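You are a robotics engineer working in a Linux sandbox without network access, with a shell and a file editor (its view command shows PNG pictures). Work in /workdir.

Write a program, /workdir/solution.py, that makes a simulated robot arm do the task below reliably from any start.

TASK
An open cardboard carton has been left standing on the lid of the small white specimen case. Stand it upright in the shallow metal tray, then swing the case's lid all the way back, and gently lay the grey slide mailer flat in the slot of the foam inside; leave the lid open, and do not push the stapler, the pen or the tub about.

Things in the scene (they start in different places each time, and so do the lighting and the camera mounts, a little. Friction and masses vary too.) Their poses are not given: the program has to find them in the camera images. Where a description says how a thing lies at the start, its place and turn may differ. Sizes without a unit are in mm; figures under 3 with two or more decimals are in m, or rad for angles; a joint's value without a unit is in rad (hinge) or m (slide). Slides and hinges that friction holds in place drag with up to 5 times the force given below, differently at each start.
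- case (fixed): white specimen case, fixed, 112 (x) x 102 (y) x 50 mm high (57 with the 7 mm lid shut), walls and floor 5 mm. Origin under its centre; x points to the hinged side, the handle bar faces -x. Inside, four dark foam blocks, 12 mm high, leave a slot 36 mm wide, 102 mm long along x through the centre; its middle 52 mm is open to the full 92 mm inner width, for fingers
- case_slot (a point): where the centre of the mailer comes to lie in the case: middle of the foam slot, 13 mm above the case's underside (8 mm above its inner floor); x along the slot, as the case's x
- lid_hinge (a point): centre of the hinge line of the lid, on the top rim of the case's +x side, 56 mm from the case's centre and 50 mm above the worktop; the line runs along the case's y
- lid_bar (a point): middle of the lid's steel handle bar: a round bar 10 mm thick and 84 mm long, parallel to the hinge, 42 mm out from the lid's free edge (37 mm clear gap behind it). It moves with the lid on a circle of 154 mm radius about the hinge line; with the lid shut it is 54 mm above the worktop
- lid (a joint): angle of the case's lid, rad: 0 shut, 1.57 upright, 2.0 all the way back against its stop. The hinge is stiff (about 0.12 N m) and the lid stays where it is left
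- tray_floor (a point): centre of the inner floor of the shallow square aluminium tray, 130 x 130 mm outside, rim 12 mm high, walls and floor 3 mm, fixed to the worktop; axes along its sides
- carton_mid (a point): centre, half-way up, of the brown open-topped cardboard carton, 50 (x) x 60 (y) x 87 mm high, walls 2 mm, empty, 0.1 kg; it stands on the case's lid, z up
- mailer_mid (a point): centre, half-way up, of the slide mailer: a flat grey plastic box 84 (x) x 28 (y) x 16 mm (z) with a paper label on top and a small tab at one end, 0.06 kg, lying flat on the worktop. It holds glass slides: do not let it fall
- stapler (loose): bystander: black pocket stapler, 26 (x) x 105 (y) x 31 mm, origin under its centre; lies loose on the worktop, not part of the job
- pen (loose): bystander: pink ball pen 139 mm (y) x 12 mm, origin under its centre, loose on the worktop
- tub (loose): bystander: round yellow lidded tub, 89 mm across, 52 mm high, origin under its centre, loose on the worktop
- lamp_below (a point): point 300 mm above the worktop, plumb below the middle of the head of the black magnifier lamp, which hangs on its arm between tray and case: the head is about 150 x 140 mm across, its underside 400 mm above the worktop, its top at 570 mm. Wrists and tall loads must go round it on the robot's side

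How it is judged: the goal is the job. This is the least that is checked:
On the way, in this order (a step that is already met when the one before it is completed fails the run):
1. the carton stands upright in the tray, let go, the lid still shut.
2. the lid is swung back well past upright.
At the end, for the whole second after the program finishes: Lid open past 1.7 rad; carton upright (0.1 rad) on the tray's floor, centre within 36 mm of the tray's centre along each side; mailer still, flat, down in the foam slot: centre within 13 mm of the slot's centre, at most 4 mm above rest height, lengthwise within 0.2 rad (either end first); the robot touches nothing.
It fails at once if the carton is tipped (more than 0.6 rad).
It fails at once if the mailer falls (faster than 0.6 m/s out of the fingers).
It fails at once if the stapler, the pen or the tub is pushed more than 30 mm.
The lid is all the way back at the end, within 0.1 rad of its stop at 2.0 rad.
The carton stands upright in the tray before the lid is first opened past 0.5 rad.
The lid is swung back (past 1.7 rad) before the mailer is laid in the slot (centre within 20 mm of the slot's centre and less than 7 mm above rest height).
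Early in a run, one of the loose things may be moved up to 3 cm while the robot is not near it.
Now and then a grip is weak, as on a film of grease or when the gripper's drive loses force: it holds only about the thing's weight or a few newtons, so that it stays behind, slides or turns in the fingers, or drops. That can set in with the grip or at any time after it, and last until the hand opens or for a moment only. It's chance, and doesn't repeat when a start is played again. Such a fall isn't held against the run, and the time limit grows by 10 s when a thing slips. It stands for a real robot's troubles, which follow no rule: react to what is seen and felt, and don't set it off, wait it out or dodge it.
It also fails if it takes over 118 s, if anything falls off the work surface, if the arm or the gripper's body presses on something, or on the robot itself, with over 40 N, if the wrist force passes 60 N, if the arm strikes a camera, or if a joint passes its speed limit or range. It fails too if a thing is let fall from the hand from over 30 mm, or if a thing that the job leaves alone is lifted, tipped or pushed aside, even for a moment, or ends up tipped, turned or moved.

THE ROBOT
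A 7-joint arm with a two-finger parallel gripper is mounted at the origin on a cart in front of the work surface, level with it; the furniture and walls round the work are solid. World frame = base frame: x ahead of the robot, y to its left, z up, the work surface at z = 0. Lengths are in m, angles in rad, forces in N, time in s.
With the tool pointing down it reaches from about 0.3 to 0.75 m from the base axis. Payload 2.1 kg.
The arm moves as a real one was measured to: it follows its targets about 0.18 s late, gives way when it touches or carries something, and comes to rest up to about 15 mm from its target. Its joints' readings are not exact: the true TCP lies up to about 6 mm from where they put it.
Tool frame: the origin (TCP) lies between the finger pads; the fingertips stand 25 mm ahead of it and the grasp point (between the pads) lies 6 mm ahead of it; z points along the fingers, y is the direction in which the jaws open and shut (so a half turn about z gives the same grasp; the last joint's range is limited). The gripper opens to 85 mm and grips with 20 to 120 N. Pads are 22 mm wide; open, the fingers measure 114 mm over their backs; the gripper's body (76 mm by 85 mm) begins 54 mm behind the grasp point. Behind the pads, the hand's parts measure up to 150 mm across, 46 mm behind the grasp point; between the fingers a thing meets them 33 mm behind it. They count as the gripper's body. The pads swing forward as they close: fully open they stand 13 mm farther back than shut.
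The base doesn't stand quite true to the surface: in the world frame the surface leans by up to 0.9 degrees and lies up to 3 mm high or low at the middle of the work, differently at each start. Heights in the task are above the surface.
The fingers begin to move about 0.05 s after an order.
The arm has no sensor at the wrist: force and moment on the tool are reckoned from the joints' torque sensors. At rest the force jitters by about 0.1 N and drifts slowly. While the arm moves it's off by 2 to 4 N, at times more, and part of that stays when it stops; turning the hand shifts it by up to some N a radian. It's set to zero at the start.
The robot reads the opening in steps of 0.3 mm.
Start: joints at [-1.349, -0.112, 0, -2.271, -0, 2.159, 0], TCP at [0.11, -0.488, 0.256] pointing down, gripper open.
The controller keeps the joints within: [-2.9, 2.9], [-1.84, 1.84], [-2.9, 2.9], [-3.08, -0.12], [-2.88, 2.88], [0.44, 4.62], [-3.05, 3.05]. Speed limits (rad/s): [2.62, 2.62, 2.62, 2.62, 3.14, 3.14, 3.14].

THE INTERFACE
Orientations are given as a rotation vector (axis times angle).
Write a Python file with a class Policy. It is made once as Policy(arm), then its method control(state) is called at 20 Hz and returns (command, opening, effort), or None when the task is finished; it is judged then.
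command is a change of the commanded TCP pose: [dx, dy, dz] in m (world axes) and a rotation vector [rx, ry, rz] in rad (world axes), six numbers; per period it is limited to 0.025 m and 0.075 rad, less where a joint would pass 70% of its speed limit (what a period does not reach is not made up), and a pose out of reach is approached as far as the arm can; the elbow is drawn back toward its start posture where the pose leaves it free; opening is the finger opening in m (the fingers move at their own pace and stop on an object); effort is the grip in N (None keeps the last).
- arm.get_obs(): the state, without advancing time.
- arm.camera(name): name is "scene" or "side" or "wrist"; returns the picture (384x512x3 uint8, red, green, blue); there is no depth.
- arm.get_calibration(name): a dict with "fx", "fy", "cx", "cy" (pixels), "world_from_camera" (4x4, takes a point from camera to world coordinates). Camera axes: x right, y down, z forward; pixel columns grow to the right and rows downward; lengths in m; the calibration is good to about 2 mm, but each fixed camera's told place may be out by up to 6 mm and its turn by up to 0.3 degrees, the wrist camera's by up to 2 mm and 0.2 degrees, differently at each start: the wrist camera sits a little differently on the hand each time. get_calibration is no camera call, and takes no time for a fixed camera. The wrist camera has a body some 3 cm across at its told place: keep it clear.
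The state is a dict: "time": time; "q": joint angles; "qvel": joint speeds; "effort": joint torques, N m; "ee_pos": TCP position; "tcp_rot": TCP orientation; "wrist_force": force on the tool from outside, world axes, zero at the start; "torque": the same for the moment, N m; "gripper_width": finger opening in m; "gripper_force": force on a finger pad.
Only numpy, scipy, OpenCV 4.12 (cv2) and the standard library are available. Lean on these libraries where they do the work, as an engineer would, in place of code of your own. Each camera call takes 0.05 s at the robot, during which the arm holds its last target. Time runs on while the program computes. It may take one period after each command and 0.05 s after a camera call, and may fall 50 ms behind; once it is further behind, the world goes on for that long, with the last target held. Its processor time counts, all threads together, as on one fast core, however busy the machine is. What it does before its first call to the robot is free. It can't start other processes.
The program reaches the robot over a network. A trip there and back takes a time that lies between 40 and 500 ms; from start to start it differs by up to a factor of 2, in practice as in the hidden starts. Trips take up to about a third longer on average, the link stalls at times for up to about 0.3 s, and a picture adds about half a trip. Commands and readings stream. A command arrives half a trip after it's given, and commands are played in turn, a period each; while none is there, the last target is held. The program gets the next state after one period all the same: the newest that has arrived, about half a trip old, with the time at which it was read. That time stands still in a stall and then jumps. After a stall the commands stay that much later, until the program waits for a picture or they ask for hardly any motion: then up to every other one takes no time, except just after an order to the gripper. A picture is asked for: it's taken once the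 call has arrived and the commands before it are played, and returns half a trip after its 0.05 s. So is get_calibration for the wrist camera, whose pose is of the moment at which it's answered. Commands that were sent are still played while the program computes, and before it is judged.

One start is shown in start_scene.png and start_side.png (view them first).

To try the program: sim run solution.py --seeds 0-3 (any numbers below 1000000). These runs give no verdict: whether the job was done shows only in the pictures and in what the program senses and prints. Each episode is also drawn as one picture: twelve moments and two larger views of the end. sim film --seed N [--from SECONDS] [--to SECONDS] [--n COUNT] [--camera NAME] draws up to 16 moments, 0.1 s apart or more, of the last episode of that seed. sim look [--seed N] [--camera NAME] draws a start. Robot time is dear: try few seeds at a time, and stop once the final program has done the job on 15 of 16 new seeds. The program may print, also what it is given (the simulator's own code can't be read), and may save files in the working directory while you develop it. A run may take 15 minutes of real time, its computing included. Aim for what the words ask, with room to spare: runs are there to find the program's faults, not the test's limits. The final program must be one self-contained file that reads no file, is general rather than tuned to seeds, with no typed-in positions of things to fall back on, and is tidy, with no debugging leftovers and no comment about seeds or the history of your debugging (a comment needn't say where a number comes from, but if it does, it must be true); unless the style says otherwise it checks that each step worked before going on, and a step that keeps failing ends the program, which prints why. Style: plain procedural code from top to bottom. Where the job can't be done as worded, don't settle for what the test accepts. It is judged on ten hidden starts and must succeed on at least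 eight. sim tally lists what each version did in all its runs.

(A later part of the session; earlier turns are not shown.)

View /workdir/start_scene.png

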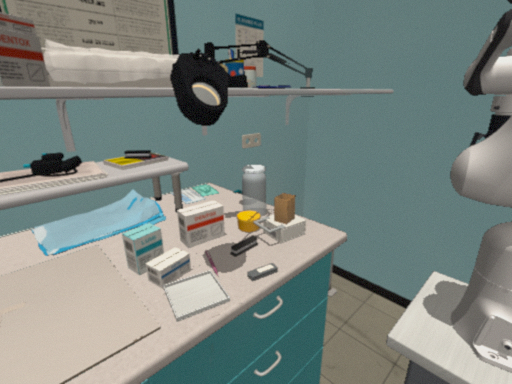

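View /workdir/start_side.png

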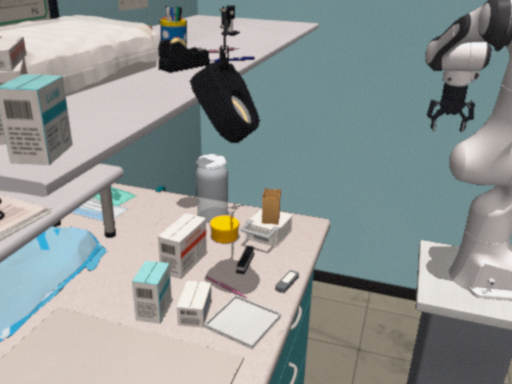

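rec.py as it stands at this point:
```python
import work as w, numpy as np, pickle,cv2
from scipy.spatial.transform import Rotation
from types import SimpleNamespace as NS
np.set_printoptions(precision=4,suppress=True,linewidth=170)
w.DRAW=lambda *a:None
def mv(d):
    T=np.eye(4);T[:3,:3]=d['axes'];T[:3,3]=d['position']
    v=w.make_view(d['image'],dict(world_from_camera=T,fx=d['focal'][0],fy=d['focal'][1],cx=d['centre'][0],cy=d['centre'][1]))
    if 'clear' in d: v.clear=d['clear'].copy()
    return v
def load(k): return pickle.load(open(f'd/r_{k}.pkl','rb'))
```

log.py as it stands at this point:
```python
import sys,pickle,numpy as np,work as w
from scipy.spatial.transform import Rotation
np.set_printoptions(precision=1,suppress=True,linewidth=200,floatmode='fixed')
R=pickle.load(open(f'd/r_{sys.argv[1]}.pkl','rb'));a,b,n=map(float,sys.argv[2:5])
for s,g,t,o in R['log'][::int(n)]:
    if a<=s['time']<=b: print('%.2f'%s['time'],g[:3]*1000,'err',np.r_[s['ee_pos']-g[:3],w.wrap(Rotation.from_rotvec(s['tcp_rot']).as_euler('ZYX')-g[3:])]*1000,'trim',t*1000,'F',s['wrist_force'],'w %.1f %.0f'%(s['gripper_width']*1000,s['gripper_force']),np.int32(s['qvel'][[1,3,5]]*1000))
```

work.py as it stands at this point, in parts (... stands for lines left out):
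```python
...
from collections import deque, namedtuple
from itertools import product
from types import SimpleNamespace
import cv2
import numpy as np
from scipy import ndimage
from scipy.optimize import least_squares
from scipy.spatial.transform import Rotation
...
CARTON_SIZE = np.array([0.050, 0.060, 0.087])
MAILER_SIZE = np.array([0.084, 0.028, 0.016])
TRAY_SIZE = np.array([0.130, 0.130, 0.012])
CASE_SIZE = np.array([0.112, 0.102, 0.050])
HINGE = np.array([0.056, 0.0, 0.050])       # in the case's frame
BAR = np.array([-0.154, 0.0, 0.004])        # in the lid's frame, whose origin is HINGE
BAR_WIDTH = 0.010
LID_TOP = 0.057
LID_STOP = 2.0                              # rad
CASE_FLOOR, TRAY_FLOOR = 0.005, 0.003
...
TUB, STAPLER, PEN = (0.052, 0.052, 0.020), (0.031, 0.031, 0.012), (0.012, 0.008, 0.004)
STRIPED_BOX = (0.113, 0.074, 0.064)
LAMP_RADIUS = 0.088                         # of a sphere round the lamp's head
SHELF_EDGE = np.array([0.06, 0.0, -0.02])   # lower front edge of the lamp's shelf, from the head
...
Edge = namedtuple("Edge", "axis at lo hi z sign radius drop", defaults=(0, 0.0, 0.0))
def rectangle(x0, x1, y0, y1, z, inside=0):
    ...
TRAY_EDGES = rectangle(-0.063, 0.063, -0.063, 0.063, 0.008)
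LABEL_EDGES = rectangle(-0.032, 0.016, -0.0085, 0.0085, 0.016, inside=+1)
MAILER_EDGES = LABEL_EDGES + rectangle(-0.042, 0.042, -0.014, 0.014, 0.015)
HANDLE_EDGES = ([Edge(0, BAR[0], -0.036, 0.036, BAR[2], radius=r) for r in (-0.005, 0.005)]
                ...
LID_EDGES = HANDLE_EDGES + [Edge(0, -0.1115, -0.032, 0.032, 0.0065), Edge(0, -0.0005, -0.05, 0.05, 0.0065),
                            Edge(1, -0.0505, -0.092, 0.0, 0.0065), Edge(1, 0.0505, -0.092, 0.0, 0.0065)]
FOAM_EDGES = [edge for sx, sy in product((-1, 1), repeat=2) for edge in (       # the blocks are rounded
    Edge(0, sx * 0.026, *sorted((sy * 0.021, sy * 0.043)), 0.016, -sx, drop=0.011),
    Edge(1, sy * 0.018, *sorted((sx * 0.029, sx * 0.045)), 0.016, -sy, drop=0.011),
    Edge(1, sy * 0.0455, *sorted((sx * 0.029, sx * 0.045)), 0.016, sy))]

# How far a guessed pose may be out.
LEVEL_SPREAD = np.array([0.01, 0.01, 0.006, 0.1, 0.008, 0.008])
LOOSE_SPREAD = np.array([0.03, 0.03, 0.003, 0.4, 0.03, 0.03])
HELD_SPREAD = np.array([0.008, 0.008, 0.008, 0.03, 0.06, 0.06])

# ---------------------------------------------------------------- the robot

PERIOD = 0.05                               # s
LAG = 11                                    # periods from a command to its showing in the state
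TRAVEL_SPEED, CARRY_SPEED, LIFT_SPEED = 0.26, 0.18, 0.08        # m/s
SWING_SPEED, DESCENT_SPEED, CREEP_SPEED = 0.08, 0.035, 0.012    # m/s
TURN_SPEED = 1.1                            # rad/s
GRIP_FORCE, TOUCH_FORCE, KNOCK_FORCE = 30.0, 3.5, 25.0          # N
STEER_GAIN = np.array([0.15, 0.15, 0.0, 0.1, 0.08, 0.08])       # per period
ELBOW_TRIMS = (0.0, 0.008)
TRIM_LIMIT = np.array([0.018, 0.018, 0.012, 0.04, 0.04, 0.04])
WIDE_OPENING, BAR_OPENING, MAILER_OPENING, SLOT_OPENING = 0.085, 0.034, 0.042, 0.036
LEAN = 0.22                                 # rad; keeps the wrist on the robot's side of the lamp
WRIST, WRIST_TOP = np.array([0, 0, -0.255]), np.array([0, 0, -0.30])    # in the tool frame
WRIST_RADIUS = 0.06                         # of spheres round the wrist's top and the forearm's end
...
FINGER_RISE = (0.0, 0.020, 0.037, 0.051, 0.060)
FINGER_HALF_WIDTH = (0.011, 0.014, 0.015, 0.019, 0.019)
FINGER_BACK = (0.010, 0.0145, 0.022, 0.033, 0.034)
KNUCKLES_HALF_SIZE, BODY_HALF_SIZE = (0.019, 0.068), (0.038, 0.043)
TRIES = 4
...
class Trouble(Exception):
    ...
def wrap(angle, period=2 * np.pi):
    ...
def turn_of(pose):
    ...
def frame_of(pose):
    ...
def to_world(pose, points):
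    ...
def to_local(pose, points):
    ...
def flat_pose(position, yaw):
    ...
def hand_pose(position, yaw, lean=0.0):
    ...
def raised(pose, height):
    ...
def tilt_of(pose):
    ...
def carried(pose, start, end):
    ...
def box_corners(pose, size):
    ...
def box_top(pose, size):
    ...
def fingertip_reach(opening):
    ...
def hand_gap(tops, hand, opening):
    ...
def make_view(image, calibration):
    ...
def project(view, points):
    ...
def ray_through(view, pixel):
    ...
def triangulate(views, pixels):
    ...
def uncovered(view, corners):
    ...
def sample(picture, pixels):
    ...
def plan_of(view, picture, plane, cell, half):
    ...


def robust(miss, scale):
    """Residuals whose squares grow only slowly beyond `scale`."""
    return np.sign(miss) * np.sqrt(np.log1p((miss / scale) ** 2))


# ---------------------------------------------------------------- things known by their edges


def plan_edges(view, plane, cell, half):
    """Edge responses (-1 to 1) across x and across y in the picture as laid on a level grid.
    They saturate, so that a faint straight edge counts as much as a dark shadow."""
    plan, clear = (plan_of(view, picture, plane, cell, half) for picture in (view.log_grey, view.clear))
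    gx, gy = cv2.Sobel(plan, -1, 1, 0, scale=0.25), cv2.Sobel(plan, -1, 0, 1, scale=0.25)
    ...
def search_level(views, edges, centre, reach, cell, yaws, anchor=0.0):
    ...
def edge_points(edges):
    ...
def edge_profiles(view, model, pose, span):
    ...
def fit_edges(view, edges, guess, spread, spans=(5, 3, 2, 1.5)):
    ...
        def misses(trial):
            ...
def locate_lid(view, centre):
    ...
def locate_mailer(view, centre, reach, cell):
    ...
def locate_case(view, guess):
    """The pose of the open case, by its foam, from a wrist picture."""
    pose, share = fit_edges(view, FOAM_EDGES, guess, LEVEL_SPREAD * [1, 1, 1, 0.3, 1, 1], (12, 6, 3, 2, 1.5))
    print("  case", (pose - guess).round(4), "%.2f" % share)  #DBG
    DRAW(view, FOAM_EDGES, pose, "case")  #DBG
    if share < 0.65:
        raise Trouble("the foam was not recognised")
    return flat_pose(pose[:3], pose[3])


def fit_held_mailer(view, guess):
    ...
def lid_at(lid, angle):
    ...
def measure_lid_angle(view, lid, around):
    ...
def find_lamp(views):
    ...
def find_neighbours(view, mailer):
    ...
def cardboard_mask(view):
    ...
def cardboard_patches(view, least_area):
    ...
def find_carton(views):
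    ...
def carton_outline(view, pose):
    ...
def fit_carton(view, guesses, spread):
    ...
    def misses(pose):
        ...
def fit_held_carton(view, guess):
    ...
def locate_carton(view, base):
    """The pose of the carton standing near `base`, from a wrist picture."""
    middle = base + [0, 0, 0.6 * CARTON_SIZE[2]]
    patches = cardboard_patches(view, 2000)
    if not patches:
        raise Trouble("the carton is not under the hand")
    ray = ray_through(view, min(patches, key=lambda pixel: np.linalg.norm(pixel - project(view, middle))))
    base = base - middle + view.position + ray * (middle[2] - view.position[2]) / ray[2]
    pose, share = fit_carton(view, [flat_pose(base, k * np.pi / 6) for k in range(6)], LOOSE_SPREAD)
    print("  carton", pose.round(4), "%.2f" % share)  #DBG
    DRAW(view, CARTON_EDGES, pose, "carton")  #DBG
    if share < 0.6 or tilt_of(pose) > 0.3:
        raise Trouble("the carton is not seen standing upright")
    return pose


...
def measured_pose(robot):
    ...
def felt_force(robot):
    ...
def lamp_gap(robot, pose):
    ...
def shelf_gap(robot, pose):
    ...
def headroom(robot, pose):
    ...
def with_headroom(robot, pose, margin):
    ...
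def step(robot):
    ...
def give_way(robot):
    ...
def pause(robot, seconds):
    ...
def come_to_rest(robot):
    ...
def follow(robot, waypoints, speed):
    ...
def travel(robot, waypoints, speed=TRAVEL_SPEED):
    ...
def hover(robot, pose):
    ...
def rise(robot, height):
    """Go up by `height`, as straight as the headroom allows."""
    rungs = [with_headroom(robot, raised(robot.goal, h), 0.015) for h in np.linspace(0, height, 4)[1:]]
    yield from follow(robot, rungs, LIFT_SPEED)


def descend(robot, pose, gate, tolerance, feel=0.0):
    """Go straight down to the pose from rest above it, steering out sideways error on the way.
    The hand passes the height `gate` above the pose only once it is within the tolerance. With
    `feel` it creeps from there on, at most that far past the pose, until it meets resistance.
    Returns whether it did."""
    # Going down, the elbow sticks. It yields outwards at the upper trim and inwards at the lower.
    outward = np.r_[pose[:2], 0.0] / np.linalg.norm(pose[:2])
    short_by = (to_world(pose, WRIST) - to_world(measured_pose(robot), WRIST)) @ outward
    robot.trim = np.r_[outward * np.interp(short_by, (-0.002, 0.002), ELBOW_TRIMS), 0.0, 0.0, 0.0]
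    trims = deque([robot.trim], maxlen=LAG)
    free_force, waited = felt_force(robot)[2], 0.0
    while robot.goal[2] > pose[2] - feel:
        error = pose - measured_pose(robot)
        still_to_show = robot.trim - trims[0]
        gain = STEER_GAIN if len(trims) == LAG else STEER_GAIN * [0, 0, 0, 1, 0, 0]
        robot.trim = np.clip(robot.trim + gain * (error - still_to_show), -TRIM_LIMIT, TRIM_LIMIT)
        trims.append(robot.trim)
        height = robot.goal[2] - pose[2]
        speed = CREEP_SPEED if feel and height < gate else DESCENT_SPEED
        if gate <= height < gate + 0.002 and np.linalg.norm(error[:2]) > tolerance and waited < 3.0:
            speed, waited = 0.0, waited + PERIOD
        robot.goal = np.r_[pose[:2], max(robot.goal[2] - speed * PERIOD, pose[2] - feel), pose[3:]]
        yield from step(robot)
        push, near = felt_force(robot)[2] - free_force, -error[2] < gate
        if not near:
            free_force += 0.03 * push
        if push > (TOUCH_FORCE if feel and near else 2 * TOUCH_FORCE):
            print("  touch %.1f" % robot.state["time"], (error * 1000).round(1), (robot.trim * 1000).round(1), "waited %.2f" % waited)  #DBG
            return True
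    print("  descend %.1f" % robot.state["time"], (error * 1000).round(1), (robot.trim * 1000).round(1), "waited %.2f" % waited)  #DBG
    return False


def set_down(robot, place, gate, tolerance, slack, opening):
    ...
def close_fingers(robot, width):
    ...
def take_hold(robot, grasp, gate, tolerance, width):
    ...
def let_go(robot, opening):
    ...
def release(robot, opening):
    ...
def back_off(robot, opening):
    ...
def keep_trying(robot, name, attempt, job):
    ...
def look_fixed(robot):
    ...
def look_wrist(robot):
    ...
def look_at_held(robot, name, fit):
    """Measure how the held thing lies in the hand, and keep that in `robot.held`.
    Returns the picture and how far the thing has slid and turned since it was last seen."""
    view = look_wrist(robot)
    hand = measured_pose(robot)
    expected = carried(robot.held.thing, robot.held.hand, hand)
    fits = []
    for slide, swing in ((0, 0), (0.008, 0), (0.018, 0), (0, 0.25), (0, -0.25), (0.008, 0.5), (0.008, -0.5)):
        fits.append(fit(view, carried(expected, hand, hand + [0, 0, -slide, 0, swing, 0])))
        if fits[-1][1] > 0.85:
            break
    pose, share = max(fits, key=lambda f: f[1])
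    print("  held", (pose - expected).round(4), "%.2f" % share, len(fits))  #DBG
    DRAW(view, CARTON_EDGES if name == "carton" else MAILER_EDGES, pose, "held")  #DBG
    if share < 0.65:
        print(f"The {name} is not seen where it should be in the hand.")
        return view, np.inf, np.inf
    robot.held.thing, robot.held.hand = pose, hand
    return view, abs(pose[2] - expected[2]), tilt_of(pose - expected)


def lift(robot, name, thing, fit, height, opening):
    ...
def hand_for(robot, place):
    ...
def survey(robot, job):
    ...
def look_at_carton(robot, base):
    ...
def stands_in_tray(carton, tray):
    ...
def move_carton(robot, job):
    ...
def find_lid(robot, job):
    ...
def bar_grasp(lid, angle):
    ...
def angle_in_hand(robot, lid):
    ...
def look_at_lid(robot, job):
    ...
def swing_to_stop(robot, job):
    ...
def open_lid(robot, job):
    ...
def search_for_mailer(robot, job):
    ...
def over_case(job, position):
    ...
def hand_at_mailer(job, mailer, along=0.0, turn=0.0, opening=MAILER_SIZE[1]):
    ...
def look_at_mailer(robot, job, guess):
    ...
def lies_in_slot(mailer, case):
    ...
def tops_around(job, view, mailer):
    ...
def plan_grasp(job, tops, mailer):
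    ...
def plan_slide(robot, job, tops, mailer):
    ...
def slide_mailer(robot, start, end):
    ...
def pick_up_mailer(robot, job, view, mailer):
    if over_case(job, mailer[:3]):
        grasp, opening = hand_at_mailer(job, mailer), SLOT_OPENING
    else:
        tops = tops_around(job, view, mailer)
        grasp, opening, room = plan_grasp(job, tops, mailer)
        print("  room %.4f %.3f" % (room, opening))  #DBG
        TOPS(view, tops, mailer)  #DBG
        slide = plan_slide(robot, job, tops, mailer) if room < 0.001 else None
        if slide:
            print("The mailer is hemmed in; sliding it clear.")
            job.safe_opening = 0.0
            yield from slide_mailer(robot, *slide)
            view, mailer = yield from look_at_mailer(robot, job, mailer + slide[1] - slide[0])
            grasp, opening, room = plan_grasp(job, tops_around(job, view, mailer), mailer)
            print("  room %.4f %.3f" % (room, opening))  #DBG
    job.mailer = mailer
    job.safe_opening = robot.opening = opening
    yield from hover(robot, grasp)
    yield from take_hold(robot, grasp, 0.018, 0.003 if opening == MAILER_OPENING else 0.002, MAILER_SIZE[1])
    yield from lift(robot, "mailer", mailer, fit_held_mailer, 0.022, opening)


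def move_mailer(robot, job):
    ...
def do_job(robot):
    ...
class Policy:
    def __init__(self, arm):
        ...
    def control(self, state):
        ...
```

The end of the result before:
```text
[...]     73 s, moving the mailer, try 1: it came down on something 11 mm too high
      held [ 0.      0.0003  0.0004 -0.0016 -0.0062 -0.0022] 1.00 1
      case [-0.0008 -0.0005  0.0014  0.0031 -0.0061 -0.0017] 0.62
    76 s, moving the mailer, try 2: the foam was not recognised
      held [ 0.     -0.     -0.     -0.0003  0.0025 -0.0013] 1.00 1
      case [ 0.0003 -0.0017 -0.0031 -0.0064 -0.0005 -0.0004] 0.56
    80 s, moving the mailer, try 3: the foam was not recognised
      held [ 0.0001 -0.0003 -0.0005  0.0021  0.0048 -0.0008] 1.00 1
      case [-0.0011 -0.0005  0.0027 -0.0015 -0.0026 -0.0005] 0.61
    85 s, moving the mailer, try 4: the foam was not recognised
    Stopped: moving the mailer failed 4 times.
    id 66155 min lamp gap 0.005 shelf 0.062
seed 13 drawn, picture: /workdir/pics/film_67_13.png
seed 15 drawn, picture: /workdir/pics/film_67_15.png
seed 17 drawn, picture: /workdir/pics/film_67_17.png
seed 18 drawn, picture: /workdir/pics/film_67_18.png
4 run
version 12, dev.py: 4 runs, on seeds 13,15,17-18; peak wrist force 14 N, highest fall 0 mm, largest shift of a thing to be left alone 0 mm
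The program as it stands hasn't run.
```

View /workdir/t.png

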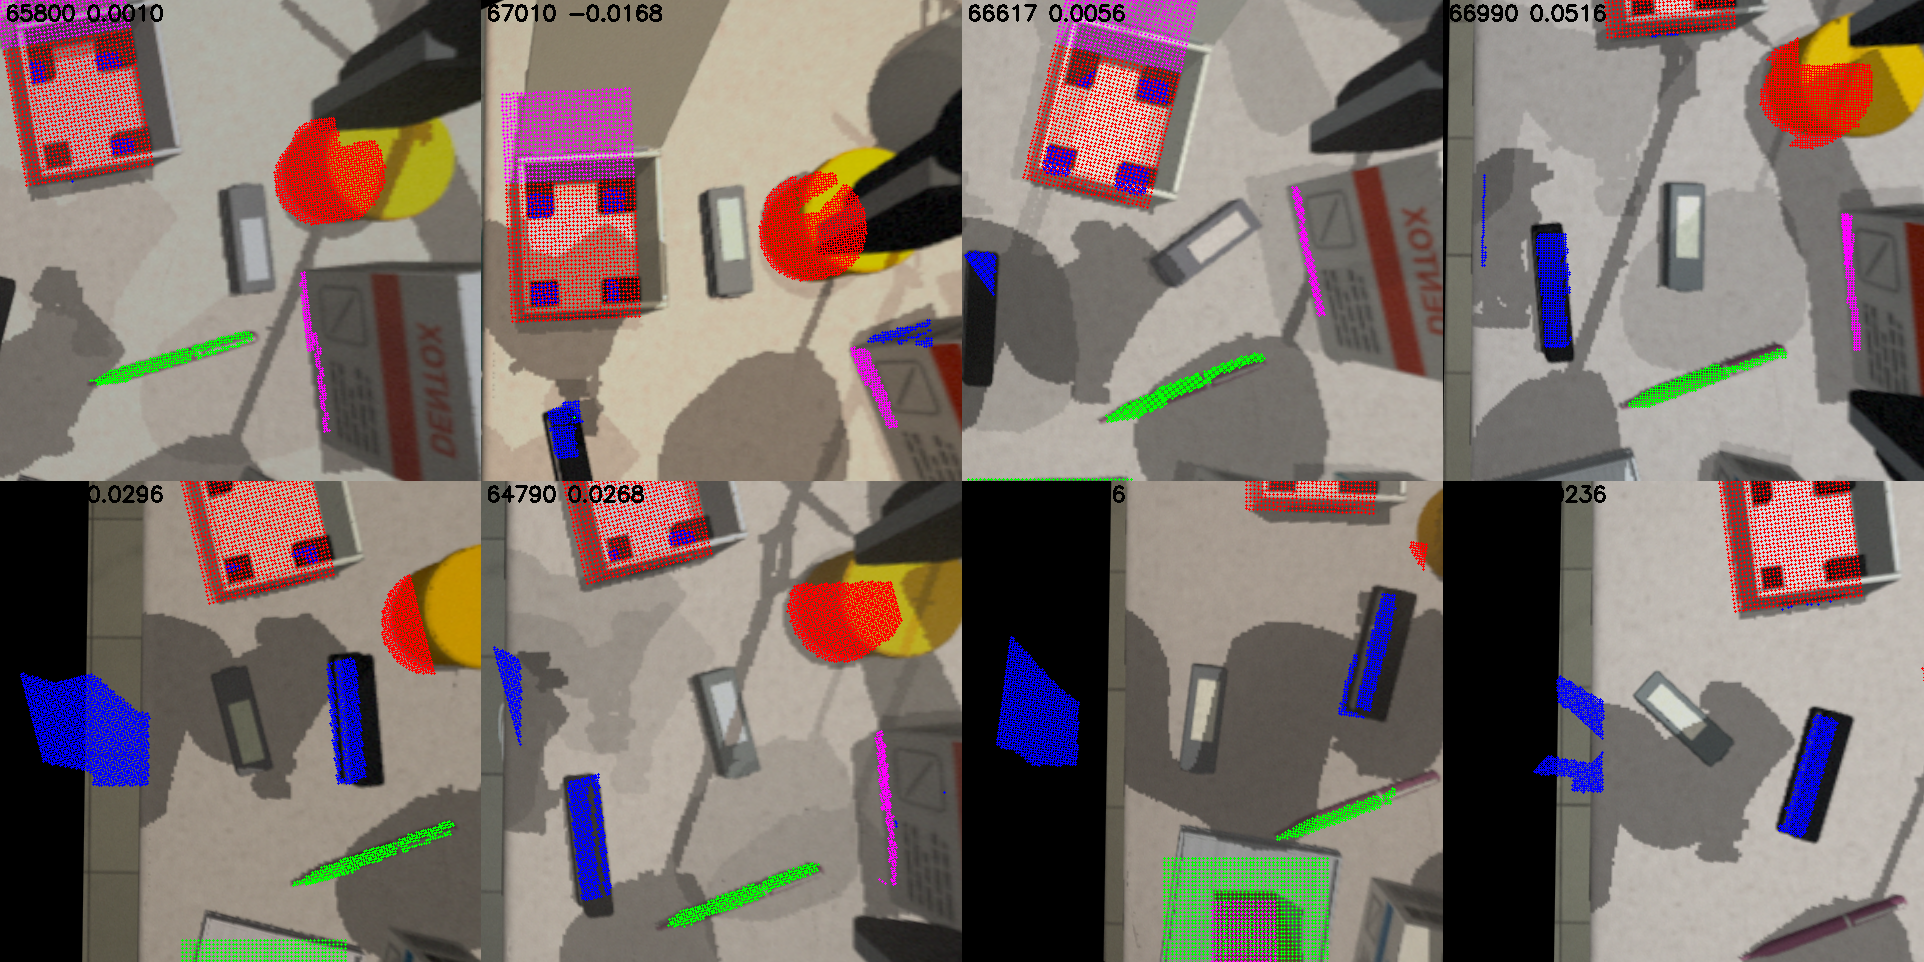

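```bash
cd /workdir && python3 - <<'E'
from rec import *
for k in (66155,66617):
    R=load(k); r=NS(lamp=w.find_lamp([mv(d) for d in R['fixed'][0]]))
    print(k,r.lamp)
    for s,g,t,o in R['log'][::4]:
        p=np.r_[s['ee_pos'],Rotation.from_rotvec(s['tcp_rot']).as_euler('ZYX')]
        if w.headroom(r,p)<0.019: print('%.1f'%s['time'],p,'%.3f %.3f'%(w.lamp_gap(r,p),w.shelf_gap(r,p)),s['wrist_force'].round(1))
E
python3 log.py 65800 64.5 73 5 | cut -c1-175
```

```text
66155 [0.6255 0.2583 0.4898]
65.3 [ 0.5159  0.2215  0.0747 -1.433  -0.0044 -3.1317] 0.017 0.123 [-0.1 -0.7 -1.1]
65.5 [ 0.5153  0.2217  0.089  -1.4333 -0.0051 -3.131 ] 0.008 0.124 [-1.3 -0.4 -0.7]
65.7 [ 0.5114  0.2205  0.0985 -1.4334 -0.0058 -3.1309] 0.005 0.127 [ 0.6 -0.3 -1.4]
65.7 [ 0.5104  0.2197  0.0993 -1.4342 -0.0061 -3.1311] 0.006 0.128 [ 0.9  0.2 -0.9]
66.0 [ 0.5046  0.1981  0.0972 -1.4569 -0.0166  3.1396] 0.014 0.131 [-0.3  0.4  0. ]
66617 [0.6207 0.2626 0.4947]
54.4 [ 0.658   0.146   0.0799 -0.6386 -0.0116 -3.1371] 0.018 0.055 [ 0.8 -0.4 -1.4]
54.6 [ 0.6592  0.1407  0.0908 -0.6455 -0.0153 -3.1394] 0.014 0.044 [2.3 0.1 0.3]
54.8 [ 0.6601  0.1357  0.0984 -0.6524 -0.0168 -3.1408] 0.013 0.036 [ 1.  -0.6 -1.5]
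55.0 [ 0.6587  0.1337  0.0993 -0.6568 -0.0148  3.1415] 0.014 0.035 [ 2.2 -0.6 -0. ]
64.99 [651.3  99.9 121.9] err [ 4.2 -0.7  3.8 11.7 12.5 39.8] trim [0.0 0.0 0.0 0.0 0.0 0.0] F [-0.7  0.6  2.3] w 85.1 0 [ 0  0 -1]
65.29 [615.2 101.1 108.5] err [ 40.2  -1.8  17.3  11.0  31.2 204.9] trim [0.0 0.0 0.0 0.0 0.0 0.0] F [-0.8  0.5  2.5] w 85.1 0 [0 0 0]
65.55 [615.6 112.6  91.5] err [ 37.1 -13.9  32.2   9.8  36.9 272.5] trim [0.0 0.0 0.0 0.0 0.0 0.0] F [-0.1 -0.0  2.7] w 54.9 0 [   0    0 -249]
65.85 [647.7 132.4  72.8] err [-27.5 -33.7  33.8   9.4   2.3 126.8] trim [0.0 0.0 0.0 0.0 0.0 0.0] F [-0.6  0.4  1.4] w 36.1 0 [   0   74 -678]
66.09 [670.6 146.4  59.4] err [-66.3 -41.9  40.9  13.6 -13.7  30.6] trim [0.0 0.0 0.0 0.0 0.0 0.0] F [-0.8 -0.3  1.4] w 36.1 0 [ 204  308 -268]
66.76 [673.3 148.1  57.8] err [-9.5 -6.4  1.2 20.5 -7.5 10.0] trim [0.0 0.0 0.0 0.0 0.0 0.0] F [ 0.4 -0.3  1.2] w 36.1 0 [168 217 -56]
66.96 [673.3 148.1  57.8] err [-5.2 -5.2 -0.1 19.9 -7.7  9.7] trim [0.0 0.0 0.0 0.0 0.0 0.0] F [0.4 0.1 0.9] w 36.1 0 [  7  40 -30]
67.22 [673.3 148.1  50.8] err [-4.1 -4.9  8.5 19.7 -7.5 10.2] trim [ 7.8  1.7  0.0 -6.8  0.0  0.0] F [-1.4  0.1  1.1] w 36.1 0 [ 0  2 -3]
67.49 [673.3 148.1  47.3] err [-4.1 -4.9 12.0 19.3 -7.5 10.0] trim [  7.8   1.7   0.0 -12.0   0.0   0.0] F [-1.6  0.2  0.9] w 36.1 0 [0 0 0]
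67.74 [673.3 148.1  47.3] err [ 0.4 -3.6 10.8 15.5 -7.5 10.2] trim [  8.4   3.6   0.0 -15.2   2.1  -2.8] F [-0.1  0.3  1.5] w 36.1 0 [100 104   0]
67.99 [673.3 148.1  47.3] err [ 1.3 -3.4  2.2  9.7 -9.7  4.0] trim [  7.4   4.5   0.0 -17.5   4.4  -4.0] F [0.3 0.1 1.1] w 36.1 0 [51 32  0]
68.25 [673.3 148.1  47.3] err [ 2.9 -1.9  1.6  6.0 -8.3  5.6] trim [  6.6   4.9   0.0 -18.8   6.3  -4.5] F [-0.6 -1.1  1.4] w 36.1 0 [ 4 20  0]
68.45 [673.3 148.1  47.3] err [ 3.3 -0.4  2.1  4.1 -6.6  6.5] trim [  5.5   4.9   0.0 -19.7   7.6  -6.4] F [-1.3 -1.2  1.5] w 36.1 0 [0 1 0]
68.75 [673.3 148.1  47.3] err [ 3.1  0.4  2.1  2.4 -5.7  6.3] trim [  4.6   4.6   0.0 -20.3   8.9  -7.7] F [-0.7 -1.2  1.7] w 36.1 0 [0 0 1]
69.01 [673.3 148.1  47.3] err [ 2.9  1.0  2.1  1.7 -5.2  6.1] trim [  3.8   4.3   0.0 -20.6  10.0  -9.0] F [-0.5 -0.9  1.3] w 36.1 0 [ 1  0 -1]
69.26 [673.3 148.1  47.3] err [ 2.7  1.2  2.0  1.5 -5.2  5.5] trim [  2.9   4.0   0.0 -21.0  11.2 -10.3] F [-0.2 -0.6  2.0] w 36.1 0 [ 0  1 -2]
69.41 [673.3 148.1  47.3] err [ 2.7  1.2  2.0  1.5 -5.3  5.2] trim [  2.2   3.6   0.0 -21.4  12.4 -11.4] F [-0.0 -0.8  1.8] w 36.1 0 [ 0 -1 -2]
69.69 [673.3 148.1  47.3] err [ 2.5  1.2  1.9  1.4 -5.4  4.4] trim [  1.4   3.3   0.0 -21.7  13.6 -12.4] F [ 0.1 -0.9  1.9] w 36.1 0 [ 0  2 -3]
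70.00 [673.3 148.1  47.3] err [ 2.4  0.9  1.9  0.6 -4.6  3.5] trim [  0.7   3.0   0.0 -21.9  14.6 -13.1] F [ 0.2 -0.6  1.6] w 36.1 0 [-1  0  0]
70.24 [673.3 148.1  47.3] err [ 2.3  0.6  1.8 -0.2 -3.8  2.8] trim [  0.0   2.9   0.0 -21.8  15.4 -13.7] F [0.1 0.2 1.1] w 36.1 0 [ 0  0 -1]
70.50 [673.3 148.1  43.8] err [ 2.3  0.4  5.3 -0.9 -2.9  2.3] trim [ -0.7   2.8   0.0 -21.5  16.0 -14.2] F [-0.0 -0.5  1.0] w 36.1 0 [ 0 -1  0]
70.75 [673.3 148.1  35.0] err [ 2.3  0.3 14.0 -1.3 -2.2  1.9] trim [ -1.4   2.7   0.0 -21.2  16.5 -14.6] F [-0.3 -0.5  0.7] w 36.1 0 [0 0 0]
70.99 [673.3 148.1  27.8] err [ 2.2  0.4 21.2 -1.5 -1.5  1.5] trim [ -2.0   2.5   0.0 -20.8  16.8 -15.0] F [-0.4 -0.6  0.7] w 36.1 0 [2 0 0]
71.69 [673.3 148.1  27.8] err [ -3.3  -0.7   2.9  -1.8  -6.1 -15.9] trim [ -2.0   2.5   0.0 -20.8  16.8 -15.0] F [-0.8 -0.8  1.9] w 36.1 0 [ 9  0 12]
71.91 [673.3 148.1  27.8] err [ -3.3  -0.8   2.7  -1.9  -6.0 -15.9] trim [ -2.0   2.5   0.0 -20.8  16.8 -15.0] F [-0.7 -0.8  1.7] w 36.1 0 [0 0 1]
72.66 [673.3 148.1  27.8] err [ -3.0  -0.6   3.0  -2.0  -5.2 -14.9] trim [ -2.0   2.5   0.0 -20.8  16.8 -15.0] F [-0.3 -0.2  2.0] w 27.1 31 [-2 -1 -3]
72.88 [673.3 148.1  29.5] err [ -3.0  -0.6   1.3  -2.0  -5.2 -14.9] trim [ -2.0   2.5   0.0 -20.8  16.8 -15.0] F [-0.3  0.1  2.3] w 27.1 31 [0 0 0]
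```

```bash
cd /workdir && python3 - <<'E'
s=open('work.py').read()
def rep(a,b,n=1):
    global s
    assert s.count(a)==n,(a,s.count(a))
    s=s.replace(a,b)
rep("""    pose, share = fit_edges(view, FOAM_EDGES, guess, LEVEL_SPREAD * [1, 1, 1, 0.3, 1, 1], (12, 6, 3, 2, 1.5))
""","""    starts = [np.r_[to_world(guess, [x, y, 0]), guess[3:]] for x, y in product((0, 0.007, -0.007), repeat=2)]
    pose, share = first_good(fit_edges(view, FOAM_EDGES, start, FOAM_SPREAD, (12, 6, 3, 2, 1.5)) for start in starts)
""")
rep("""LOOSE_SPREAD =""","""FOAM_SPREAD = np.array([0.01, 0.01, 0.006, 0.03, 0.008, 0.008])
LOOSE_SPREAD =""")
rep('''# ---------------------------------------------------------------- things known by their edges
''','''def first_good(fits):
    """The first of the (pose, share) fits that matches well, or else the best of them."""
    best = None
    for fit in fits:
        if best is None or fit[1] > best[1]:
            best = fit
        if best[1] > 0.82:
            break
    return best


# ---------------------------------------------------------------- things known by their edges
''')
a=s.index("    fits = []\n    for slide, swing"); b=s.index('    print("  held"')
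s=s[:a]+"""    slips = ((0, 0), (0.008, 0), (0.018, 0), (0, 0.25), (0, -0.25), (0.008, 0.5), (0.008, -0.5))
    pose, share = first_good(fit(view, carried(expected, hand, hand + [0, 0, -slide, 0, swing, 0]))
                             for slide, swing in slips)
"""+s[b:]
rep('"%.2f" % share, len(fits))','"%.2f" % share)')
rep("""    rungs = [with_headroom(robot, raised(robot.goal, h), 0.015) for h in np.linspace(0, height, 4)[1:]]
""","""    rungs = [with_headroom(robot, raised(robot.goal, share * height), margin)
             for share, margin in ((1 / 3, 0.015), (2 / 3, 0.022), (1.0, 0.032))]
""")
rep("waited < 3.0","waited < 1.5")
rep("0.018, 0.003 if opening == MAILER_OPENING else 0.002, MAILER_SIZE[1]","0.018, 0.003, MAILER_SIZE[1]")
open('work.py','w').write(s)
E
python3 - <<'E'
import sys; sys.path.insert(0,'/workdir')
import os; os.chdir('/workdir')
from rec import *
import glob,time,io,contextlib
rng=np.random.default_rng(0)
for f in sorted(glob.glob('d/r_*.pkl')):
    R=pickle.load(open(f,'rb')); c=[d for d in R['draw'] if d[3]=='case']
    if not c: continue
    v=mv(c[0][0]); p=c[0][2]; out=[]; t=time.time()
    for k in range(8):
        a=k*np.pi/4; g=w.flat_pose(p[:3]+[0.009*np.cos(a),0.009*np.sin(a),rng.normal()*0.002],p[3]+rng.normal()*0.01)
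        try:
            with contextlib.redirect_stdout(io.StringIO()): q=w.locate_case(v,g)
            out.append('%.1f'%(np.linalg.norm(q[:2]-p[:2])*1000))
        except w.Trouble: out.append('X')
    print(f,out,'%.2fs'%((time.time()-t)/8))
E
```

```text
d/r_64493.pkl ['1.4', '1.4', '1.4', '1.3', '1.4', '1.4', '1.5', '1.4'] 0.12s
d/r_64622.pkl ['3.2', '3.2', '3.2', '3.2', '3.2', '3.2', '3.2', '3.3'] 0.19s
d/r_64790.pkl ['0.0', '0.0', '0.0', '0.0', '0.0', '0.0', '0.0', '0.0'] 0.13s
d/r_65121.pkl ['0.0', '0.0', '0.0', '0.0', '0.0', '0.0', '0.0', '0.0'] 0.08s
d/r_65146.pkl ['0.0', '0.0', '0.0', '0.0', '0.0', '0.0', '0.0', '0.1'] 0.09s
d/r_65800.pkl ['0.0', '0.0', '0.0', '0.0', '0.0', '0.0', '0.0', '0.1'] 0.13s
d/r_65943.pkl ['1.3', '1.4', '1.4', '1.3', '1.3', '1.4', '1.4', '1.4'] 0.05s
d/r_66155.pkl ['0.0', '0.0', '0.0', '0.0', '0.0', '0.0', '0.0', '0.0'] 0.05s
d/r_66617.pkl ['0.0', '0.0', '0.0', '0.0', '0.0', '0.0', '0.0', '0.0'] 0.05s
d/r_66733.pkl ['0.0', '0.0', '0.0', '0.0', '0.0', '0.0', '0.0', '0.1'] 0.11s
d/r_66812.pkl ['0.0', '0.0', '0.1', '0.0', '0.0', '0.0', '0.0', '0.0'] 0.07s
d/r_66852.pkl ['0.0', '0.0', '0.0', '0.0', '0.0', '0.0', '0.0', '0.0'] 0.09s
d/r_66860.pkl ['0.1', '0.1', '0.0', '0.0', '0.0', '0.0', '0.0', '0.0'] 0.04s
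d/r_66881.pkl ['0.9', '0.9', '0.9', '0.8', '0.9', '0.9', '0.8', '0.8'] 0.09s
d/r_66990.pkl ['0.0', '0.0', '0.0', '0.0', '0.0', '0.0', '0.0', '0.0'] 0.13s
d/r_67010.pkl ['0.0', '0.0', '0.0', '0.0', '0.0', '0.0', '0.0', '0.0'] 0.12s
d/r_67181.pkl ['0.0', '0.0', '0.0', '0.0', '0.0', '0.0', '0.0', '0.0'] 0.07s
d/r_67350.pkl ['0.0', '0.0', '0.0', '0.0', '0.0', '0.0', '0.0', '0.0'] 0.06s
d/r_67609.pkl ['0.0', '0.0', '0.1', '0.0', '0.0', '0.0', '0.0', '0.1'] 0.04s
d/r_67666.pkl ['0.0', '0.1', '0.0', '0.1', '0.1', '0.0', '0.0', '0.0'] 0.04s
d/r_68465.pkl ['0.0', '0.0', '0.0', '0.1', '0.0', '0.0', '0.0', '0.0'] 0.05s
```

```bash
cd /workdir && grep -v '#DBG' work.py > solution.py && python3 -m py_compile solution.py && wc -l solution.py && awk 'length>120{print FILENAME": "FNR": "length}' solution.py; python3 - <<'E'
import ast,re
src=open('/workdir/solution.py').read(); t=ast.parse(src)
names=[n.name for n in t.body if isinstance(n,(ast.FunctionDef,ast.ClassDef))]+[x.id for n in t.body if isinstance(n,ast.Assign) for tt in n.targets for x in ast.walk(tt) if isinstance(x,ast.Name)]
print('unused globals',[n for n in names if len(re.findall(r'\b'+n+r'\b',src))<2])
for f in t.body:
    if isinstance(f,ast.FunctionDef):
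        st={x.id for x in ast.walk(f) if isinstance(x,ast.Name) and isinstance(x.ctx,ast.Store)}|{a.arg for a in f.args.args}
        ld={x.id for x in ast.walk(f) if isinstance(x,ast.Name) and isinstance(x.ctx,ast.Load)}
        if st-ld-{'_'}: print(f.name,st-ld)
E
sed -n '1,95p' solution.py; sed -n '/^def search_for_mailer/,$p' solution.py
```

```text
1087 solution.py
unused globals ['Policy']
"""Stand the carton in the tray, swing the case's lid back and lay the slide mailer in the slot.

The two fixed cameras give rough places. The wrist camera then measures each thing just before it
is handled, again in the hand, and once more afterwards to check the result. Lengths are in m.
"""
from collections import deque, namedtuple
from itertools import product
from types import SimpleNamespace

import cv2
import numpy as np
from scipy import ndimage
from scipy.optimize import least_squares
from scipy.spatial.transform import Rotation

cv2.setNumThreads(1)

# ---------------------------------------------------------------- the things

CARTON_SIZE = np.array([0.050, 0.060, 0.087])
MAILER_SIZE = np.array([0.084, 0.028, 0.016])
TRAY_SIZE = np.array([0.130, 0.130, 0.012])
CASE_SIZE = np.array([0.112, 0.102, 0.050])
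HINGE = np.array([0.056, 0.0, 0.050])       # in the case's frame
BAR = np.array([-0.154, 0.0, 0.004])        # in the lid's frame, whose origin is HINGE
BAR_WIDTH = 0.010
LID_TOP = 0.057
LID_STOP = 2.0                              # rad
CASE_FLOOR, TRAY_FLOOR = 0.005, 0.003
# Things to keep off: the height of each, and two heights at which it shows its colour.
TUB, STAPLER, PEN = (0.052, 0.052, 0.020), (0.031, 0.031, 0.012), (0.012, 0.008, 0.004)
STRIPED_BOX = (0.113, 0.074, 0.064)
LAMP_RADIUS = 0.088                         # of a sphere round the lamp's head
SHELF_EDGE = np.array([0.06, 0.0, -0.02])   # lower front edge of the lamp's shelf, from the head

# A straight edge at height z, lying at coordinate `at` on `axis` (0: x, 1: y) and running from
# lo to hi along the other axis.
# sign: +1 if the picture is brighter towards +axis, -1 if darker, 0 if it may be either.
# radius: the edge is the outline of a round bar about that line, on the side the sign gives.
# drop: the edge tops a dark wall this high, whose foot is the outline when the wall is in view.
Edge = namedtuple("Edge", "axis at lo hi z sign radius drop", defaults=(0, 0.0, 0.0))


def rectangle(x0, x1, y0, y1, z, inside=0):
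    """Four edges; inside is +1 where the rectangle is brighter than its surround."""
    return [Edge(0, x0, y0, y1, z, inside), Edge(0, x1, y0, y1, z, -inside),
            Edge(1, y0, x0, x1, z, inside), Edge(1, y1, x0, x1, z, -inside)]


TRAY_EDGES = rectangle(-0.063, 0.063, -0.063, 0.063, 0.008)
LABEL_EDGES = rectangle(-0.032, 0.016, -0.0085, 0.0085, 0.016, inside=+1)
MAILER_EDGES = LABEL_EDGES + rectangle(-0.042, 0.042, -0.014, 0.014, 0.015)
HANDLE_EDGES = ([Edge(0, BAR[0], -0.036, 0.036, BAR[2], radius=r) for r in (-0.005, 0.005)]
                + [Edge(1, y, -0.148, -0.117, BAR[2], radius=r)
                   for y, r in product((-0.042, 0.042), (-0.005, 0.005))])
LID_EDGES = HANDLE_EDGES + [Edge(0, -0.1115, -0.032, 0.032, 0.0065), Edge(0, -0.0005, -0.05, 0.05, 0.0065),
                            Edge(1, -0.0505, -0.092, 0.0, 0.0065), Edge(1, 0.0505, -0.092, 0.0, 0.0065)]
FOAM_EDGES = [edge for sx, sy in product((-1, 1), repeat=2) for edge in (       # the blocks are rounded
    Edge(0, sx * 0.026, *sorted((sy * 0.021, sy * 0.043)), 0.016, -sx, drop=0.011),
    Edge(1, sy * 0.018, *sorted((sx * 0.029, sx * 0.045)), 0.016, -sy, drop=0.011),
    Edge(1, sy * 0.0455, *sorted((sx * 0.029, sx * 0.045)), 0.016, sy))]

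# How far a guessed pose may be out.
LEVEL_SPREAD = np.array([0.01, 0.01, 0.006, 0.1, 0.008, 0.008])
FOAM_SPREAD = np.array([0.01, 0.01, 0.006, 0.03, 0.008, 0.008])
LOOSE_SPREAD = np.array([0.03, 0.03, 0.003, 0.4, 0.03, 0.03])
HELD_SPREAD = np.array([0.008, 0.008, 0.008, 0.03, 0.06, 0.06])

# ---------------------------------------------------------------- the robot

PERIOD = 0.05                               # s
LAG = 11                                    # periods from a command to its showing in the state
TRAVEL_SPEED, CARRY_SPEED, LIFT_SPEED = 0.26, 0.18, 0.08        # m/s
SWING_SPEED, DESCENT_SPEED, CREEP_SPEED = 0.08, 0.035, 0.012    # m/s
TURN_SPEED = 1.1                            # rad/s
GRIP_FORCE, TOUCH_FORCE, KNOCK_FORCE = 30.0, 3.5, 25.0          # N
STEER_GAIN = np.array([0.15, 0.15, 0.0, 0.1, 0.08, 0.08])       # per period
ELBOW_TRIMS = (0.0, 0.008)
TRIM_LIMIT = np.array([0.018, 0.018, 0.012, 0.04, 0.04, 0.04])
WIDE_OPENING, BAR_OPENING, MAILER_OPENING, SLOT_OPENING = 0.085, 0.034, 0.042, 0.036
LEAN = 0.22                                 # rad; keeps the wrist on the robot's side of the lamp
WRIST, WRIST_TOP = np.array([0, 0, -0.255]), np.array([0, 0, -0.30])    # in the tool frame
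WRIST_RADIUS = 0.06                         # of spheres round the wrist's top and the forearm's end
# The fingers' outline at rising heights above their tips: their half-width along the pads, and
# how far they stand out behind a pad's face. Above them come the knuckles and the body.
FINGER_RISE = (0.0, 0.020, 0.037, 0.051, 0.060)
FINGER_HALF_WIDTH = (0.011, 0.014, 0.015, 0.019, 0.019)
FINGER_BACK = (0.010, 0.0145, 0.022, 0.033, 0.034)
KNUCKLES_HALF_SIZE, BODY_HALF_SIZE = (0.019, 0.068), (0.038, 0.043)
TRIES = 4

# ---------------------------------------------------------------- geometry
# A pose is [x, y, z, yaw, pitch, roll]. A thing's origin is under its centre. The lid's is on the
# hinge line, so that its pitch is the opening angle.

def search_for_mailer(robot, job):
    """Look over the worktop between case and tray from high up, from a new place each time."""
    share = (0.35, 0.6, 0.15)[job.searches % 3]
    job.searches += 1
    spot = job.case[:2] + [0.6, share] * (job.tray[:2] - job.case[:2])
    robot.opening = WIDE_OPENING
    above = hand_pose(np.r_[spot, 0.28], 0.0, LEAN)
    yield from travel(robot, [np.r_[robot.goal[:2], max(robot.goal[2], 0.25), robot.goal[3:]], above])
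    view = look_wrist(robot)
    mailer = locate_mailer(view, np.r_[(job.case[:2] + job.tray[:2]) / 2, 0.0], 0.22, 0.002)
    job.neighbours = find_neighbours(view, mailer)
    return mailer


def over_case(job, position):
    return np.all(np.abs(to_local(job.case, position)[:2]) < CASE_SIZE[:2] / 2)


def hand_at_mailer(job, mailer, along=0.0, turn=0.0, opening=MAILER_SIZE[1]):
    """The hand's pose with its fingertips just above the mailer's underside. Of its two yaws this
    is the one with the camera away from the lid and the last joint well within its range."""
    middle = job.case[3] if over_case(job, mailer[:3]) else np.arctan2(mailer[1], mailer[0]) - 1.1
    return hand_pose(to_world(mailer, [along, 0, 0.003 + fingertip_reach(opening)]),
                     middle + wrap(mailer[3] + turn - middle, np.pi))


def look_at_mailer(robot, job, guess):
    robot.opening = WIDE_OPENING
    upright = raised(hand_at_mailer(job, guess), 0.095)
    for lean in (0.0, 0.1, 0.2, 0.3):       # tip the wrist out from under the shelf
        above = carried(upright, flat_pose(upright[:3], 0.0), np.r_[upright[:3], 0.0, -lean, 0.0])
        if shelf_gap(robot, above) > 0.025:
            break
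    yield from travel(robot, [np.r_[robot.goal[:2], max(robot.goal[2], above[2]), robot.goal[3:]], above])
    view = look_wrist(robot)
    return view, locate_mailer(view, guess[:3], 0.06, 0.0015)


def lies_in_slot(mailer, case):
    x, y, z = to_local(case, mailer[:3])
    askew = abs(wrap(mailer[3] - case[3], np.pi))
    return abs(x) < 0.011 and abs(y) < 0.0065 and z < CASE_FLOOR + 0.0055 and askew < 0.13


def tops_around(job, view, mailer):
    """Points on the tops of everything that the hand must miss near the mailer."""
    open_lid_box = flat_pose(to_world(job.lid, [0.035, 0, 0]), job.lid[3]), np.array([0.07, 0.102, 0.15])
    boxes = [(job.case, CASE_SIZE), (job.tray, TRAY_SIZE), (job.carton, CARTON_SIZE), open_lid_box]
    out_of_sight = job.neighbours[sample(view.clear, project(view, job.neighbours)) < 0.5]
    return np.vstack([find_neighbours(view, mailer), out_of_sight] + [box_top(*box) for box in boxes])


def plan_grasp(job, tops, mailer):
    """The hand's pose and opening for the mailer, and the room that leaves beside the fingers.
    The grasp goes narrow or a little off the middle only where neighbours make it necessary."""
    choices = []
    for along, opening in product((0.0, 0.004, -0.004, 0.008, -0.008), (MAILER_OPENING, SLOT_OPENING)):
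        grasp = hand_at_mailer(job, mailer, along)
        choices.append((grasp, opening, hand_gap(tops, grasp, opening)))
    return max(choices, key=lambda choice: min(choice[2], 0.005))


def plan_slide(robot, job, tops, mailer):
    """The hand's first and last pose for pushing the mailer, end on with shut fingers, to where
    it can be grasped; None if there is no clear way."""
    along, across, _ = to_local(mailer, tops).T
    best_room, best = 0.0, None
    for distance, way in product(np.arange(0.02, 0.115, 0.01), (-1, 1)):
        if to_world(mailer, [way * distance, 0, 0])[0] < min(mailer[0], job.tray[0]) - 0.015:
            continue                        # towards the worktop's front edge
        pusher = [hand_at_mailer(job, mailer, way * s, np.pi / 2, 0.0)
                  for s in np.linspace(-0.066, distance - 0.053, 8)]
        lane = np.maximum(abs(along - way * distance / 2) - (distance + MAILER_SIZE[0]) / 2,
                          abs(across) - MAILER_SIZE[1] / 2)
        grasp = hand_at_mailer(job, mailer, way * distance)
        room = min(0.01, lane.min(), min(hand_gap(tops, pose, 0.0) for pose in pusher) + 0.004,
                   hand_gap(tops, grasp, MAILER_OPENING) - 0.004,
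                   min(headroom(robot, raised(pose, 0.03)) for pose in (pusher[0], grasp)))
        if room > best_room + 0.001:
            best_room, best = room, (pusher[0], pusher[-1])
    return best


def slide_mailer(robot, start, end):
    robot.opening = 0.0
    yield from hover(robot, start)
    if (yield from descend(robot, start, 0.02, 0.004)):
        raise Trouble("the fingers came down on something")
    yield from pause(robot, 0.3)
    yield from follow(robot, [end], DESCENT_SPEED)
    yield from come_to_rest(robot)
    give_way(robot)
    yield from rise(robot, 0.06)


def pick_up_mailer(robot, job, view, mailer):
    if over_case(job, mailer[:3]):
        grasp, opening = hand_at_mailer(job, mailer), SLOT_OPENING
    else:
        tops = tops_around(job, view, mailer)
        grasp, opening, room = plan_grasp(job, tops, mailer)
        slide = plan_slide(robot, job, tops, mailer) if room < 0.001 else None
        if slide:
            print("The mailer is hemmed in; sliding it clear.")
            job.safe_opening = 0.0
            yield from slide_mailer(robot, *slide)
            view, mailer = yield from look_at_mailer(robot, job, mailer + slide[1] - slide[0])
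            grasp, opening, room = plan_grasp(job, tops_around(job, view, mailer), mailer)
    job.mailer = mailer
    job.safe_opening = robot.opening = opening
    yield from hover(robot, grasp)
    yield from take_hold(robot, grasp, 0.018, 0.003, MAILER_SIZE[1])
    yield from lift(robot, "mailer", mailer, fit_held_mailer, 0.022, opening)


def move_mailer(robot, job):
    if not robot.held:
        job.safe_opening = WIDE_OPENING
        guess = (yield from search_for_mailer(robot, job)) if job.mailer is None else job.mailer
        job.mailer = None
        view, mailer = yield from look_at_mailer(robot, job, guess)
        if lies_in_slot(mailer, job.case):
            return
        yield from pick_up_mailer(robot, job, view, mailer)

    # Carry it over the loose things and the case's wall, with the camera away from the lid.
    job.safe_opening = SLOT_OPENING
    half_turns = round((robot.held.thing[3] - robot.held.hand[3]) / np.pi)
    slot = flat_pose(job.case[:3] + [0, 0, CASE_FLOOR], job.case[3] + half_turns * np.pi)
    place = hand_for(robot, slot)
    try:
        yield from rise(robot, place[2] + 0.065 - robot.goal[2])
        yield from travel(robot, [raised(place, 0.065)], CARRY_SPEED)
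        view, _, _ = look_at_held(robot, "mailer", fit_held_mailer)
        view.clear &= uncovered(view, box_corners(robot.held.thing, MAILER_SIZE + [0.008, 0.003, 0.001]))
        job.case = locate_case(view, job.case)
        slot = flat_pose(job.case[:3] + [0, 0, CASE_FLOOR], job.case[3] + half_turns * np.pi)
        yield from set_down(robot, hand_for(robot, slot), 0.018, 0.002, 0.006, SLOT_OPENING)
    finally:
        # Should it have fallen, it lies below where the hand is now.
        below = np.r_[robot.state["ee_pos"][:2], 0.0]
        job.mailer = flat_pose(below + [0, 0, 0.01 * over_case(job, below)], measured_pose(robot)[3])
    yield from rise(robot, 0.05)
    _, job.mailer = yield from look_at_mailer(robot, job, slot)
    if not lies_in_slot(job.mailer, job.case):
        raise Trouble("the mailer does not lie in the slot")


def do_job(robot):
    yaw, pitch, roll = Rotation.from_rotvec(robot.state["tcp_rot"]).as_euler("ZYX")
    robot.goal = robot.sent = np.r_[robot.state["ee_pos"], yaw, pitch, roll % (2 * np.pi)]
    robot.wrist_camera = robot.arm.get_calibration("wrist")
    robot.camera_mount = np.linalg.inv(frame_of(robot.goal)) @ robot.wrist_camera["world_from_camera"]
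    job = SimpleNamespace(lid_angle=0.0, lid_seen=True, mailer=None, searches=0)
    try:
        survey(robot, job)
        yield from keep_trying(robot, "moving the carton", move_carton, job)
        yield from keep_trying(robot, "finding the lid", find_lid, job)
        yield from keep_trying(robot, "opening the lid", open_lid, job)
        yield from keep_trying(robot, "moving the mailer", move_mailer, job)
        print(f"Done after {robot.state['time']:.0f} s.")
    except Trouble as trouble:
        print(f"Stopped: {trouble}.")


class Policy:
    def __init__(self, arm):
        self.robot = SimpleNamespace(arm=arm, trim=np.zeros(6), opening=WIDE_OPENING, held=None,
                                     forces=deque(maxlen=3), guarded=True)
        self.commands = do_job(self.robot)

    def control(self, state):
        self.robot.state = state
        return next(self.commands, None)
```

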